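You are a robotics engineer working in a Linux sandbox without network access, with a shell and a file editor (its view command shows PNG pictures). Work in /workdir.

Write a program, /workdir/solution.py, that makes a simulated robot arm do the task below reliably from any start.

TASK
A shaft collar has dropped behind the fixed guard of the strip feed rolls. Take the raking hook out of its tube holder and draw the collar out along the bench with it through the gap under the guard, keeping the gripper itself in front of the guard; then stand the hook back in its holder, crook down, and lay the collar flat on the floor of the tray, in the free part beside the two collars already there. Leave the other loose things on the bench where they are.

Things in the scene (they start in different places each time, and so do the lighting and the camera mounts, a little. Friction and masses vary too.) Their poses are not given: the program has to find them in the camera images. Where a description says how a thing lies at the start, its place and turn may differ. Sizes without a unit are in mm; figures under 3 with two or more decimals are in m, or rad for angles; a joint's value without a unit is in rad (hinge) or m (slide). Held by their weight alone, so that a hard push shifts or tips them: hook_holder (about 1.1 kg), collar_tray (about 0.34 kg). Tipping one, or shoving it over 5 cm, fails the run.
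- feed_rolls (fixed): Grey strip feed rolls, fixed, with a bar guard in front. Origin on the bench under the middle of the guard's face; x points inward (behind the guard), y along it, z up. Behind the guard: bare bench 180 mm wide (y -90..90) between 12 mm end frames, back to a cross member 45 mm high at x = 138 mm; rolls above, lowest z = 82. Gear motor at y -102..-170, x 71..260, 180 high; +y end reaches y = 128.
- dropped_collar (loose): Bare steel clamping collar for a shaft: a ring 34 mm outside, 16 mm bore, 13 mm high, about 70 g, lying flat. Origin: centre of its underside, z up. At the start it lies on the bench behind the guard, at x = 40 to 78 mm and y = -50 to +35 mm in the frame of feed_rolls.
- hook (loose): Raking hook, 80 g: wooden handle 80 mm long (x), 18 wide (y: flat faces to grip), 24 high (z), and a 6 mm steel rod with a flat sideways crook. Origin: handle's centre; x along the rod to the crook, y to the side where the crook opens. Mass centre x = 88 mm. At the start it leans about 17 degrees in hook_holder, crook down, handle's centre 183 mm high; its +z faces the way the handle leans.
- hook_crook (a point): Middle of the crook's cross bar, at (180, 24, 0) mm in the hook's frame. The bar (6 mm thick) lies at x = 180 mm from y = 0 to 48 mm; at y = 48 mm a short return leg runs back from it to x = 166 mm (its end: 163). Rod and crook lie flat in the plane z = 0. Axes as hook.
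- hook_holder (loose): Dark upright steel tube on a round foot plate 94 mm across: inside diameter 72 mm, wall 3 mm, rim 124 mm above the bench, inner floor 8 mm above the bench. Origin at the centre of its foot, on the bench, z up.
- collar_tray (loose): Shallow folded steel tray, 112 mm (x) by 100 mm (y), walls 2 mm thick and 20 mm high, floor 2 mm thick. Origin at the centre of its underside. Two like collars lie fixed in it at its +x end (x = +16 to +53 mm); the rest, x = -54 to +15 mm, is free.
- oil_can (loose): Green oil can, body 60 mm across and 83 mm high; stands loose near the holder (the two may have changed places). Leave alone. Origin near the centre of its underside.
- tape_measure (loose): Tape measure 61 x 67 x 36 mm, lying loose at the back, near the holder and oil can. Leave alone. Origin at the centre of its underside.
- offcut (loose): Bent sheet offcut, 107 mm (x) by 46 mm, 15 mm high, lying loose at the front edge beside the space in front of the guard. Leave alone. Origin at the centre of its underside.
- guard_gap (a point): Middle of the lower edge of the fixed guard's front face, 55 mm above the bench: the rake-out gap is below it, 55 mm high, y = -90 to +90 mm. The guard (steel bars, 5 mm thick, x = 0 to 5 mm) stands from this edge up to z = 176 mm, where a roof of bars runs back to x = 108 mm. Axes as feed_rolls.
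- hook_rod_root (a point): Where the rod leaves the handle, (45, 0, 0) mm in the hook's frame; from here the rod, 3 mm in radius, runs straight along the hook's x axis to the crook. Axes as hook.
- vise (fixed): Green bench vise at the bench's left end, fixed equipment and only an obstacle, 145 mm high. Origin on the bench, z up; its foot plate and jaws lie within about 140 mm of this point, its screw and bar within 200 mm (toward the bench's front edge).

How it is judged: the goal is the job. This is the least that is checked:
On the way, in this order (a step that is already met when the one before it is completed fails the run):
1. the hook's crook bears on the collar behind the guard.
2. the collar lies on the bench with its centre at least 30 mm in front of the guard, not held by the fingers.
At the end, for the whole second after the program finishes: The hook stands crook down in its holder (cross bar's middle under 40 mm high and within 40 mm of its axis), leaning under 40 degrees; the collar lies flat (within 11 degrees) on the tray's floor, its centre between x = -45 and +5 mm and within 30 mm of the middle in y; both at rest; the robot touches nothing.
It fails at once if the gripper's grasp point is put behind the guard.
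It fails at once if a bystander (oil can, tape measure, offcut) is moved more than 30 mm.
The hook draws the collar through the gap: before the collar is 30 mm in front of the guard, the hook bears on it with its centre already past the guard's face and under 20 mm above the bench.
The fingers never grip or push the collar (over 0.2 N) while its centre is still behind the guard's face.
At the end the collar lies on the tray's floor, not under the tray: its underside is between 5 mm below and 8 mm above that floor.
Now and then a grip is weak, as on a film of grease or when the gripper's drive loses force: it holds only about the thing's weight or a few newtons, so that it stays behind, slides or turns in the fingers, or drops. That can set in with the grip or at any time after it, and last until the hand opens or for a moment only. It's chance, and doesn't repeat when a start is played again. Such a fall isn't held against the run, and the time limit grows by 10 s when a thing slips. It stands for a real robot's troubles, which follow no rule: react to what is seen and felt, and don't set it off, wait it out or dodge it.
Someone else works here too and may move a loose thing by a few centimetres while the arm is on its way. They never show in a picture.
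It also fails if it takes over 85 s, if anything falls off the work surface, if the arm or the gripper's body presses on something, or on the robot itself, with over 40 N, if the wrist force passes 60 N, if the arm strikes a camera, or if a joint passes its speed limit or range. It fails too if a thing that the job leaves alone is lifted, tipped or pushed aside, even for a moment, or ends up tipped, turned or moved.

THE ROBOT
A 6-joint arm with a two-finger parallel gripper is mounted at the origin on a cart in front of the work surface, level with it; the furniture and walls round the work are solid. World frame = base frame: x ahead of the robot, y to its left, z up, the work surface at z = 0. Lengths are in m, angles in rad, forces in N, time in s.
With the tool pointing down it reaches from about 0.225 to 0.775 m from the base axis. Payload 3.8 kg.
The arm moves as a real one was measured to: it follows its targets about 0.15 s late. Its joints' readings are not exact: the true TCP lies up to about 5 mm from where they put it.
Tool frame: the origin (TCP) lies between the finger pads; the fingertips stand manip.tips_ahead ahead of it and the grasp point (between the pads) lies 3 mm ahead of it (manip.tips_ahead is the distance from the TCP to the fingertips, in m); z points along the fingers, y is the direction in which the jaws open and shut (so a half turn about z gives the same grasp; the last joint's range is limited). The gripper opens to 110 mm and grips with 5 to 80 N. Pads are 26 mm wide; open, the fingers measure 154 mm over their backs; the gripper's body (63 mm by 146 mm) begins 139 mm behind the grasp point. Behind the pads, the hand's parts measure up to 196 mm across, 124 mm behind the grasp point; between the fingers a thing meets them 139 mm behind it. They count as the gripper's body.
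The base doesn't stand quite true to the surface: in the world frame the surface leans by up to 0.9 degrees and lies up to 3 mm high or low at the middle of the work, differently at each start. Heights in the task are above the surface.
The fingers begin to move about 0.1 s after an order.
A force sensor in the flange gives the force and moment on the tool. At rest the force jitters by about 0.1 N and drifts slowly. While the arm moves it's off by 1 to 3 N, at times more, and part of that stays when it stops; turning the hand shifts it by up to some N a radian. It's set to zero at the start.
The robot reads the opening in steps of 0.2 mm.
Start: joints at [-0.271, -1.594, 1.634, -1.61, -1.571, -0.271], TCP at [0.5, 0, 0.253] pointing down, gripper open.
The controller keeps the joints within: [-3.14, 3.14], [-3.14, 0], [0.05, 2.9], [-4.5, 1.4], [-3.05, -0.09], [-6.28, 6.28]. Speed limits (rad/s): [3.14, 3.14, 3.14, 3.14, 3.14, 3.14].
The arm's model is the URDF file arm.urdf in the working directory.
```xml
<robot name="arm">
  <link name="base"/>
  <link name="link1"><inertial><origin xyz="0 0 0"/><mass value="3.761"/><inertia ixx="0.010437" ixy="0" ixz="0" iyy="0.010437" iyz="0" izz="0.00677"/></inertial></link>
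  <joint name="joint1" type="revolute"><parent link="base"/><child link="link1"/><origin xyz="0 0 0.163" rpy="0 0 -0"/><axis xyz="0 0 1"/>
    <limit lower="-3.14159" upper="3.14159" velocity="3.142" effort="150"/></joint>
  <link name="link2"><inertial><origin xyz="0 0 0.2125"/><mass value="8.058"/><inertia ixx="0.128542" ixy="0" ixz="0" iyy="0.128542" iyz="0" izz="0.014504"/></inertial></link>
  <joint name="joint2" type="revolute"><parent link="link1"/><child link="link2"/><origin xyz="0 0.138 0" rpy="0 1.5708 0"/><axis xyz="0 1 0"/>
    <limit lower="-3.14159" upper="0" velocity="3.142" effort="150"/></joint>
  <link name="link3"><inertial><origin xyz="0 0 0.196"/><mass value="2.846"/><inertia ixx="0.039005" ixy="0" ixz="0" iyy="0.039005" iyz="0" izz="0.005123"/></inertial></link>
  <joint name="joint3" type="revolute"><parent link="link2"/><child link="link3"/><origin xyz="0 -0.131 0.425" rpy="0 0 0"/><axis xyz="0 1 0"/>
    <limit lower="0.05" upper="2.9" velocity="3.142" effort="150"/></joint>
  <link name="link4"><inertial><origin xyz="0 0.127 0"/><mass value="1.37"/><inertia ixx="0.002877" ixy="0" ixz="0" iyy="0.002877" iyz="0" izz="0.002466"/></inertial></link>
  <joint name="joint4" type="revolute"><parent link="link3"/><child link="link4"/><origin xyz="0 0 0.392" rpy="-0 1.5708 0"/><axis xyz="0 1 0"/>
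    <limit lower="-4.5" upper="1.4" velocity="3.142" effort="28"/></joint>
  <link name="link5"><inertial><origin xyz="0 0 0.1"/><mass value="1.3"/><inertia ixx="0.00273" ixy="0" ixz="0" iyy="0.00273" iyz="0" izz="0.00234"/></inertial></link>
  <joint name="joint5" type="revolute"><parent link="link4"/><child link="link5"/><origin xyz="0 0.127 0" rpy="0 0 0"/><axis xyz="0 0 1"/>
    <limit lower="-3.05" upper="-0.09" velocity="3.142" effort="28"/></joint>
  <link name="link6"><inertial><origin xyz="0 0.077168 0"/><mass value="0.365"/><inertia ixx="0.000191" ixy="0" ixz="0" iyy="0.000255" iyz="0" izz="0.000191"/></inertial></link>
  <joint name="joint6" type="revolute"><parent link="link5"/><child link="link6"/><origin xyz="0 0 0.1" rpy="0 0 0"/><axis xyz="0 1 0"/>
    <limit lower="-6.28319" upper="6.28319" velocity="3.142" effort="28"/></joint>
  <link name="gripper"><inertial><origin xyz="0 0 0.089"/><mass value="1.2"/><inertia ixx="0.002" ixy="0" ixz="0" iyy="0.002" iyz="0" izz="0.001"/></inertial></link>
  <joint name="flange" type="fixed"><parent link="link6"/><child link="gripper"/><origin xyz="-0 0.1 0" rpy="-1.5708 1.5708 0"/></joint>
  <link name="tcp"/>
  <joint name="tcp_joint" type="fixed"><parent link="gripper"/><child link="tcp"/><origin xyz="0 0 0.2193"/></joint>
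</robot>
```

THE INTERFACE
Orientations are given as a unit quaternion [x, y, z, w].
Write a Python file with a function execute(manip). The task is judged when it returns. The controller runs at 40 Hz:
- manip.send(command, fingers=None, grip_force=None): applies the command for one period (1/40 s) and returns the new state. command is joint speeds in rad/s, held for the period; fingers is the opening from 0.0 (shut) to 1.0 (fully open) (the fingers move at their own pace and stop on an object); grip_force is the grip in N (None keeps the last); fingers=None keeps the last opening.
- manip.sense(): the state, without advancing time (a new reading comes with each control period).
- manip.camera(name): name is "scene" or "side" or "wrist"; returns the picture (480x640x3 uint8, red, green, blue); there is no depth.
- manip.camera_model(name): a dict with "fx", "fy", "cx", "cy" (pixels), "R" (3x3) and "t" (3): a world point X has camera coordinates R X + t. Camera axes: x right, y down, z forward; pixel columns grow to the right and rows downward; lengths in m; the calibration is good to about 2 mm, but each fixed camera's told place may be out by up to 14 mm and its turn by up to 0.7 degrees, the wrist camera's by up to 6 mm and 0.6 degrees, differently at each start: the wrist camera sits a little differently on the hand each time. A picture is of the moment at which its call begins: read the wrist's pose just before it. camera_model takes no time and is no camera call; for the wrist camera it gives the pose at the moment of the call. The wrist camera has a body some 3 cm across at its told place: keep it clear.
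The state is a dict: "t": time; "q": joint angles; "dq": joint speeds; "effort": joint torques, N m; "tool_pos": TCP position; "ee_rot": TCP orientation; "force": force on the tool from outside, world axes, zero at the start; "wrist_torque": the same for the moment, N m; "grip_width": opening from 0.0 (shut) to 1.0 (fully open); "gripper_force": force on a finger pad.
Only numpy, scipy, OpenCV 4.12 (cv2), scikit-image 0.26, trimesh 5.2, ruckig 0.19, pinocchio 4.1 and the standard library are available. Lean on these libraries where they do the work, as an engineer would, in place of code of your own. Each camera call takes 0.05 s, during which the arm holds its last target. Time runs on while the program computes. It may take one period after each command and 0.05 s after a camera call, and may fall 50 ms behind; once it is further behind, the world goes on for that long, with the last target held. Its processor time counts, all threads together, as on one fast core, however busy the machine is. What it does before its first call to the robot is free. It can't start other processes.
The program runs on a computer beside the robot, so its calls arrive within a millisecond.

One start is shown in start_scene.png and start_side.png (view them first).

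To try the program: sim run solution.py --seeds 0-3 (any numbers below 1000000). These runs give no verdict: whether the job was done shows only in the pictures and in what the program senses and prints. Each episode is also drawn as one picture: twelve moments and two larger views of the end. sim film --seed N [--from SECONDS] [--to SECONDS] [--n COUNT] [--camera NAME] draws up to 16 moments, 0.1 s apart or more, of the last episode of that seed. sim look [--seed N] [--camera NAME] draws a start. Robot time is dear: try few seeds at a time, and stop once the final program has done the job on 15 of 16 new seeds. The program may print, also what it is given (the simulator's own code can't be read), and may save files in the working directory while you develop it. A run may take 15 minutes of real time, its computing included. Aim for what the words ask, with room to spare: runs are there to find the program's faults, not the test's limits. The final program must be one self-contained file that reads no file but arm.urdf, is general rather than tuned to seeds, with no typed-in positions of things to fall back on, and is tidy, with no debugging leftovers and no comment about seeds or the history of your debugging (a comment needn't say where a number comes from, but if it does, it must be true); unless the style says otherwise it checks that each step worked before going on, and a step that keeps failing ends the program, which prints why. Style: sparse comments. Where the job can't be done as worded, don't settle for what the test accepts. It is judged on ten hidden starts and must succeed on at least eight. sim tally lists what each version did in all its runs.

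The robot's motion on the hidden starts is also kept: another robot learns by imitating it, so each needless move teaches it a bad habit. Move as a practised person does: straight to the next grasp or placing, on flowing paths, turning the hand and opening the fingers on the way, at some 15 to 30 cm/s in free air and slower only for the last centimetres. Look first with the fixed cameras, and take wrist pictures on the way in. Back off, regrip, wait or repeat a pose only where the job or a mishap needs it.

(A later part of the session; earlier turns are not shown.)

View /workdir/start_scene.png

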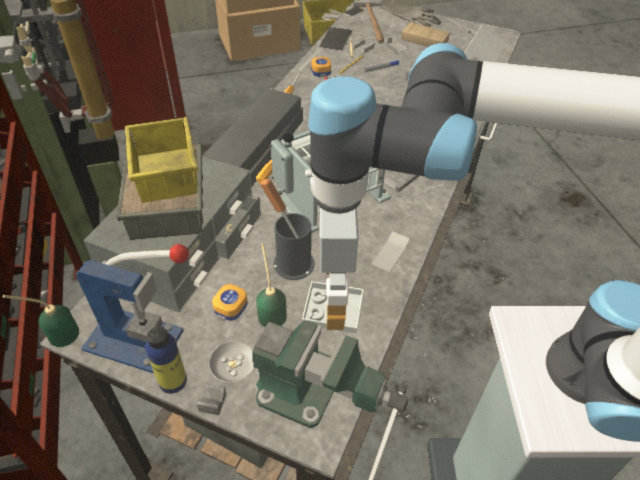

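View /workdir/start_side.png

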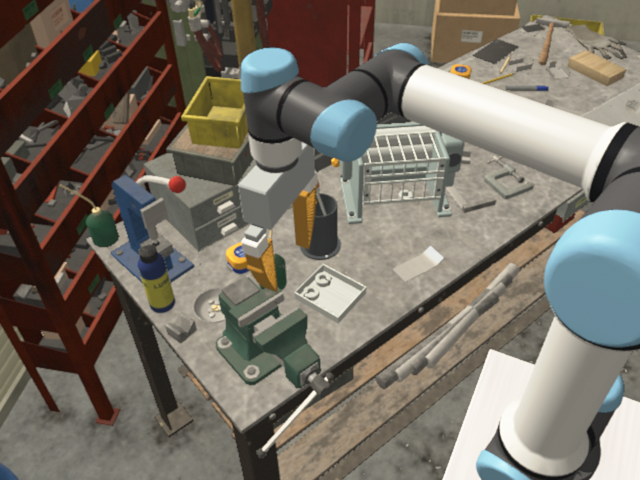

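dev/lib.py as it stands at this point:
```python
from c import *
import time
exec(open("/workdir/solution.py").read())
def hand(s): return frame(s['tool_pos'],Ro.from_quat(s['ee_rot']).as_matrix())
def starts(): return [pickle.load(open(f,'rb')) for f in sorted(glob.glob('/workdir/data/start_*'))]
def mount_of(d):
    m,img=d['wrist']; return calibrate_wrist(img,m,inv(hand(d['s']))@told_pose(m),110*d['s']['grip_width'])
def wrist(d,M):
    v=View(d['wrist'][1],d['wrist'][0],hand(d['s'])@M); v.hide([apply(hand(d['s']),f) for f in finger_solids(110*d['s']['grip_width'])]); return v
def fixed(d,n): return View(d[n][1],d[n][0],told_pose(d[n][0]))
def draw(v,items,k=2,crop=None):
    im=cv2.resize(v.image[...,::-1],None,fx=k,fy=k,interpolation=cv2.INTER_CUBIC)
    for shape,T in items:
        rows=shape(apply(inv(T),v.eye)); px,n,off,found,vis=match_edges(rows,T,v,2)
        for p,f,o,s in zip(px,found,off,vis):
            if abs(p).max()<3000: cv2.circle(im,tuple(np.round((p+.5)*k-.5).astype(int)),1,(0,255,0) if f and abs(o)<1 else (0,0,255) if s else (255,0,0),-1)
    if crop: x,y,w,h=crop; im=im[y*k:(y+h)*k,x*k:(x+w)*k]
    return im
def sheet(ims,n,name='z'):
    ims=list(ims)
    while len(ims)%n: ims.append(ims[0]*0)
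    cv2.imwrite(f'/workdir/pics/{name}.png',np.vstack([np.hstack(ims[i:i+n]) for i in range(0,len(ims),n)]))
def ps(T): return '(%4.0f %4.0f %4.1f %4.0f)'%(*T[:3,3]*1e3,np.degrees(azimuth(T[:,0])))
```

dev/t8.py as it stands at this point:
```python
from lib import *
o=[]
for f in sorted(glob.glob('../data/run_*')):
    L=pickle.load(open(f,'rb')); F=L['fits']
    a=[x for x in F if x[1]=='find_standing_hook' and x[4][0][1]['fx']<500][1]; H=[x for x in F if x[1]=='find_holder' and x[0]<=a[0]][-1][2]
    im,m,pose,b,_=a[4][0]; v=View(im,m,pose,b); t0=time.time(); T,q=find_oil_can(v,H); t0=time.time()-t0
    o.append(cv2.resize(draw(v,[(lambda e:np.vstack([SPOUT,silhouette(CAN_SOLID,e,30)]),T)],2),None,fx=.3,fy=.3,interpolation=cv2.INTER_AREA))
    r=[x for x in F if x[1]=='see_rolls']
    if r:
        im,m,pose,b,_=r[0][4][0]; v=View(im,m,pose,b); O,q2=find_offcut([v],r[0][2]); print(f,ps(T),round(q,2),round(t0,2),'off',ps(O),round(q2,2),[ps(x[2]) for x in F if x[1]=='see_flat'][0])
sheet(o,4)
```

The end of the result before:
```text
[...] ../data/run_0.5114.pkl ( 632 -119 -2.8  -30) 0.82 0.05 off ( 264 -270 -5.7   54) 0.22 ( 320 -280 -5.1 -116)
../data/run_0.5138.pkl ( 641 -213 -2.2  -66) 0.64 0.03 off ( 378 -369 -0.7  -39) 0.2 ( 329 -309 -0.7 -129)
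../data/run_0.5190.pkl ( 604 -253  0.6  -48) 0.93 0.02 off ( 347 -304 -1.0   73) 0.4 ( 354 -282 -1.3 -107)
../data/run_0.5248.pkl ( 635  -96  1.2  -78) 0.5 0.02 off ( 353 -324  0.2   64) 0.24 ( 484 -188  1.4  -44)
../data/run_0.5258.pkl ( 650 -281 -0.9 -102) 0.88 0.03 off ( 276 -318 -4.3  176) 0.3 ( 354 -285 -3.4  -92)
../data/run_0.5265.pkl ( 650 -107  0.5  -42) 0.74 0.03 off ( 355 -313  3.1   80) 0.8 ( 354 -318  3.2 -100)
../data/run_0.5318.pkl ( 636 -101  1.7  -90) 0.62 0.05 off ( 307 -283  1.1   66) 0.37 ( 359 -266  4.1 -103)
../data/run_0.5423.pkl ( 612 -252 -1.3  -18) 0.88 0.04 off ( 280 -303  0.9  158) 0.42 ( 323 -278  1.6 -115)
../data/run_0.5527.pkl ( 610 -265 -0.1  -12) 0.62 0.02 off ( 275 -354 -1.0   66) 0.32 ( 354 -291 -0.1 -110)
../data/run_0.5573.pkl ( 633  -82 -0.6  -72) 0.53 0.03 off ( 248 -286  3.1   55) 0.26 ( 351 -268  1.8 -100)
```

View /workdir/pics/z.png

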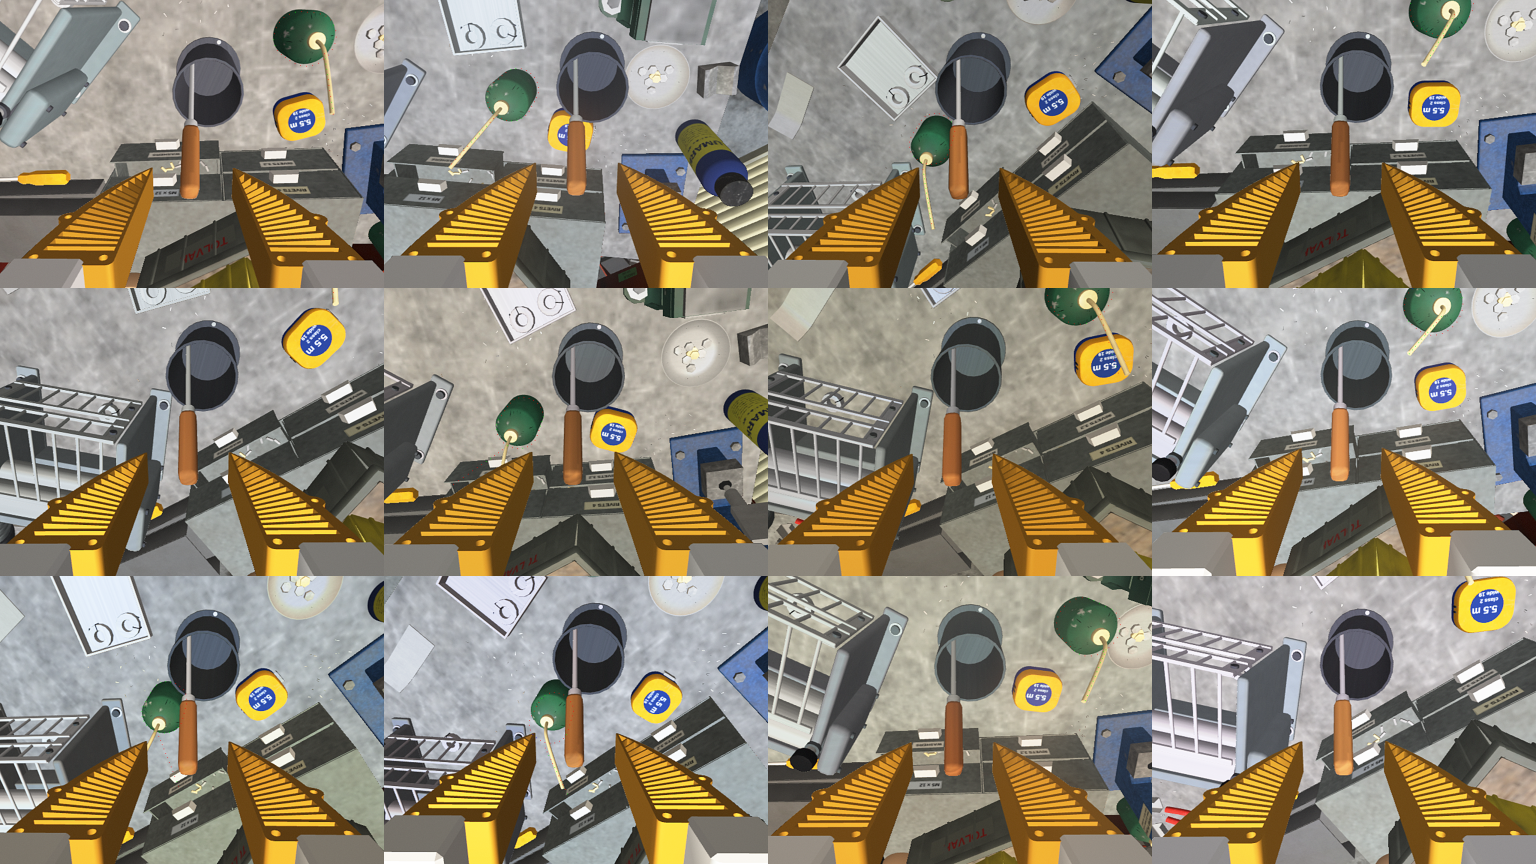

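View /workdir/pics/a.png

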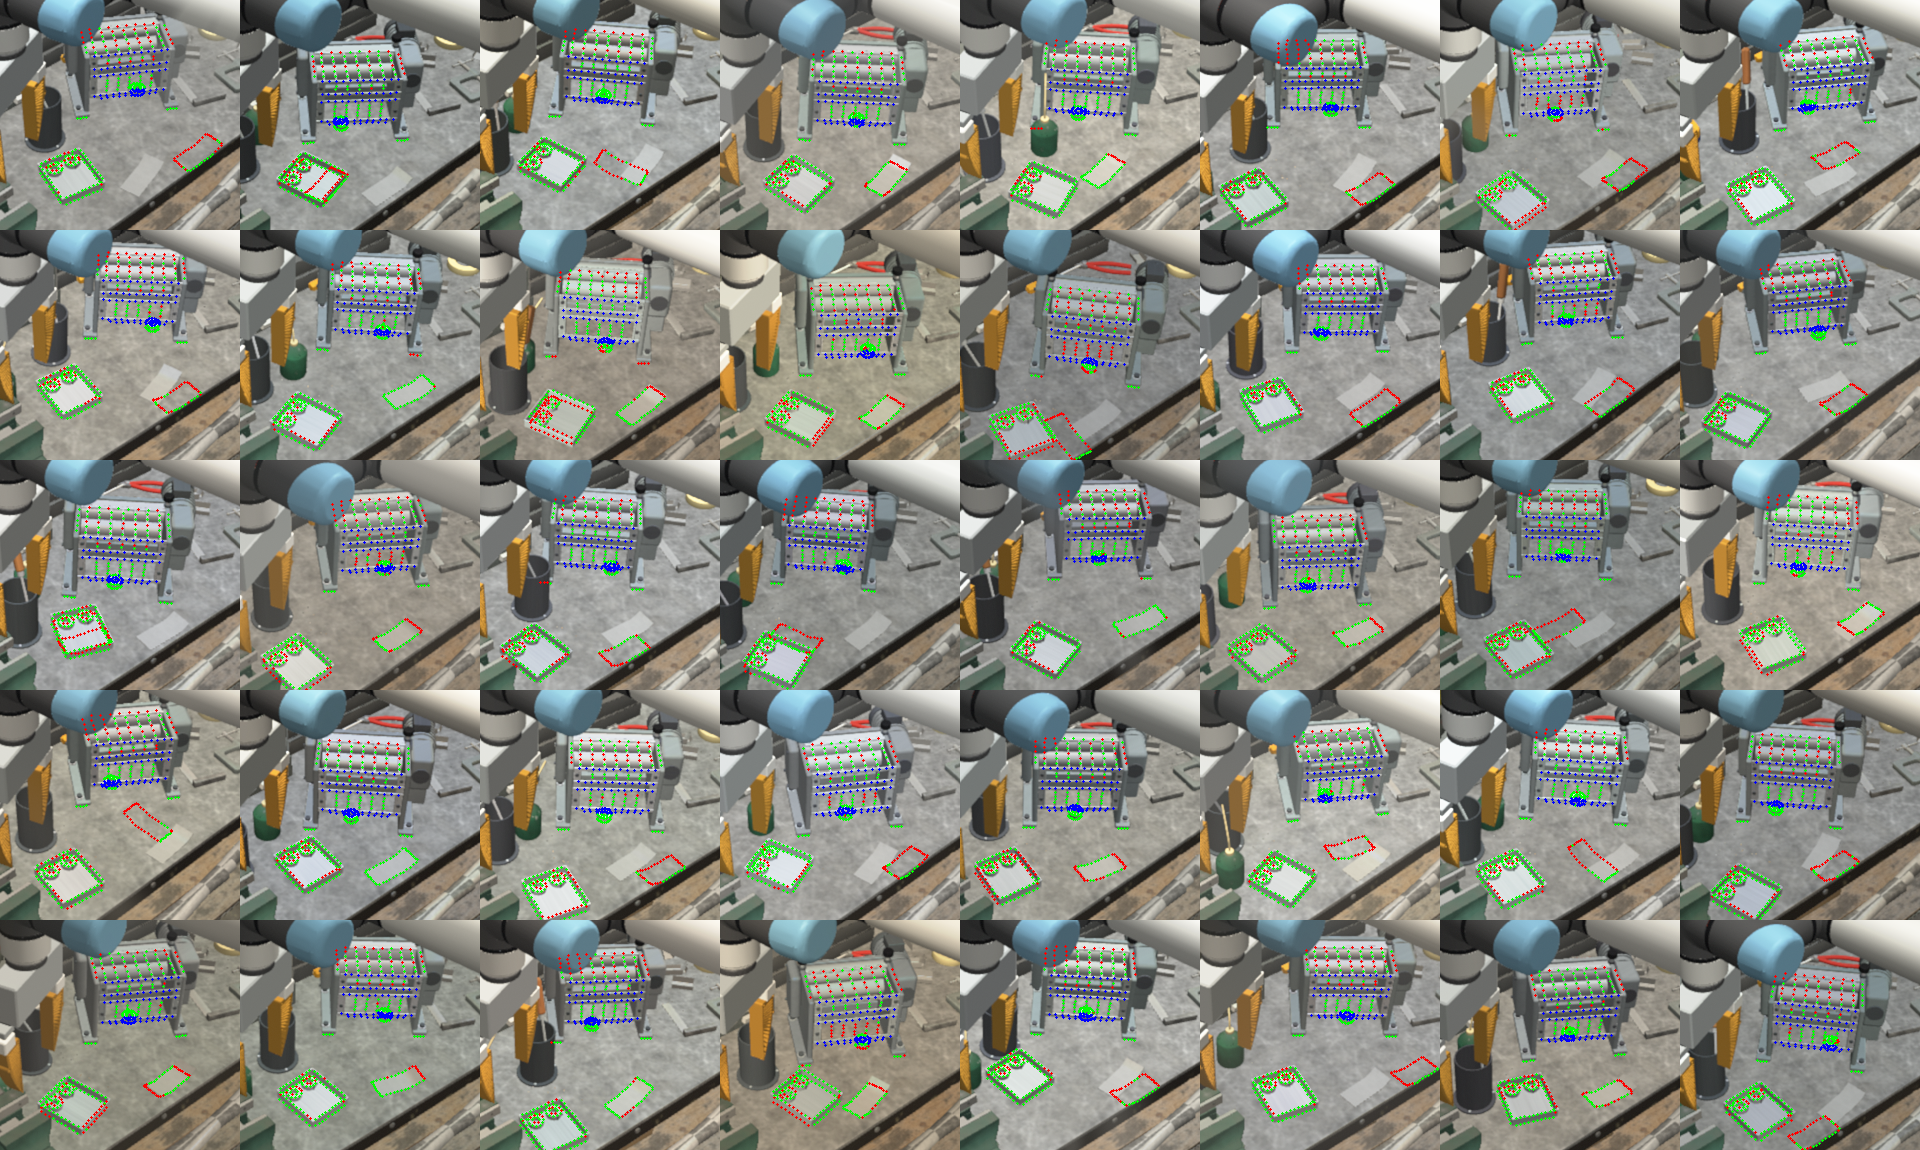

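```bash
cd /workdir/dev; cat > t9.py <<'E'
from lib import *
import os
if not os.path.exists('/tmp/sv.pkl'):
    D=[]
    for d in starts():
        M=mount_of(d); w=wrist(d,M); side=fixed(d,'side'); scene=fixed(d,'scene'); e=scene.eye.copy()
        o=survey_hook(scene); o.update(survey_bench(w,side,scene)); H=frame(scene.eye-e)@o['holder']; C,m=find_oil_can(scene,H); print(round(m,2),round(np.linalg.norm((C-H)[:2,3])*1e3),end=' | ')
        D.append(([(v.image,v.model,v.pose,None) for v in (side,scene)],o['rolls']))
    for f in sorted(glob.glob('../data/run_*')):
        r=[x for x in pickle.load(open(f,'rb'))['fits'] if x[1]=='see_rolls']
        if r: D.append(([r[0][4][0][:4]],r[0][2]))
    pickle.dump(D,open('/tmp/sv.pkl','wb'))
D=pickle.load(open('/tmp/sv.pkl','rb')); print()
def run(mode,con,blur):
    out=[]
    for vs,rolls in D:
        views=[View(*v) for v in vs]
        def score(T,shifts):
            s=np.array([sum(edge_score(lambda e:side,T,v,shifts,blur,2,con) for v in views) for side in OFFCUT_SIDES])/len(views)
            if mode=='mean': return s.mean(0)
            s.sort(axis=0)
            return s[:2].sum(0) if mode=='low2' else s[:3].sum(0)
        opts=search(score,turns(rolls@flat(-.13,-.04),range(0,360,8)),.09,.005,4)
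        out.append(max((locate(offcut_shape,turns(T,(-3,0,3)),.005,.004,views,ON_BENCH) for T in opts),key=lambda f:f[1])[1])
    print(mode,con,blur,(np.array(out)<.7).sum(),[(i,round(float(q),2)) for i,q in enumerate(out) if q<.7],flush=True)
import sys
run(sys.argv[1],float(sys.argv[2]),float(sys.argv[3]))
E
export OMP_NUM_THREADS=1; python t9.py low2 5 1.5; python t9.py low3 5 1.5 & python t9.py low2 3.5 1.5 & python t9.py mean 5 1.5 & python t9.py low2 7 2; wait
```

```text
0.68 208 | 0.56 105 | 0.63 134 | 0.77 131 | 0.6 150 | 0.5 170 | 0.7 114 | 0.85 151 | 0.82 180 | 0.83 110 | 0.63 101 | 0.78 127 | 0.5 104 | 0.83 156 | 0.8 192 | 0.53 120 | 0.66 120 | 0.5 139 | 0.51 151 | 0.7 111 | 0.71 116 | 0.74 125 | 0.84 120 | 0.82 118 | 0.8 106 | 0.53 138 | 0.5 87 | 0.5 168 | 0.71 187 | 0.76 119 | 0.5 105 | 0.53 84 | 0.59 142 | 0.74 136 | 0.68 159 | 0.5 171 | 0.81 129 | 0.78 109 | 0.77 119 | 0.65 114 | 
low2 5.0 1.5 5 [(2, 0.64), (17, 0.69), (32, 0.62), (38, 0.69), (44, 0.25)]

low2 7.0 2.0 3 [(2, 0.64), (17, 0.69), (32, 0.62)]

low3 5.0 1.5 4 [(2, 0.64), (17, 0.69), (32, 0.62), (38, 0.69)]

mean 5.0 1.5 7 [(2, 0.69), (4, 0.61), (17, 0.69), (32, 0.62), (44, 0.28), (46, 0.32), (49, 0.35)]

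low2 3.5 1.5 5 [(2, 0.64), (17, 0.69), (32, 0.62), (38, 0.69), (44, 0.25)]
```

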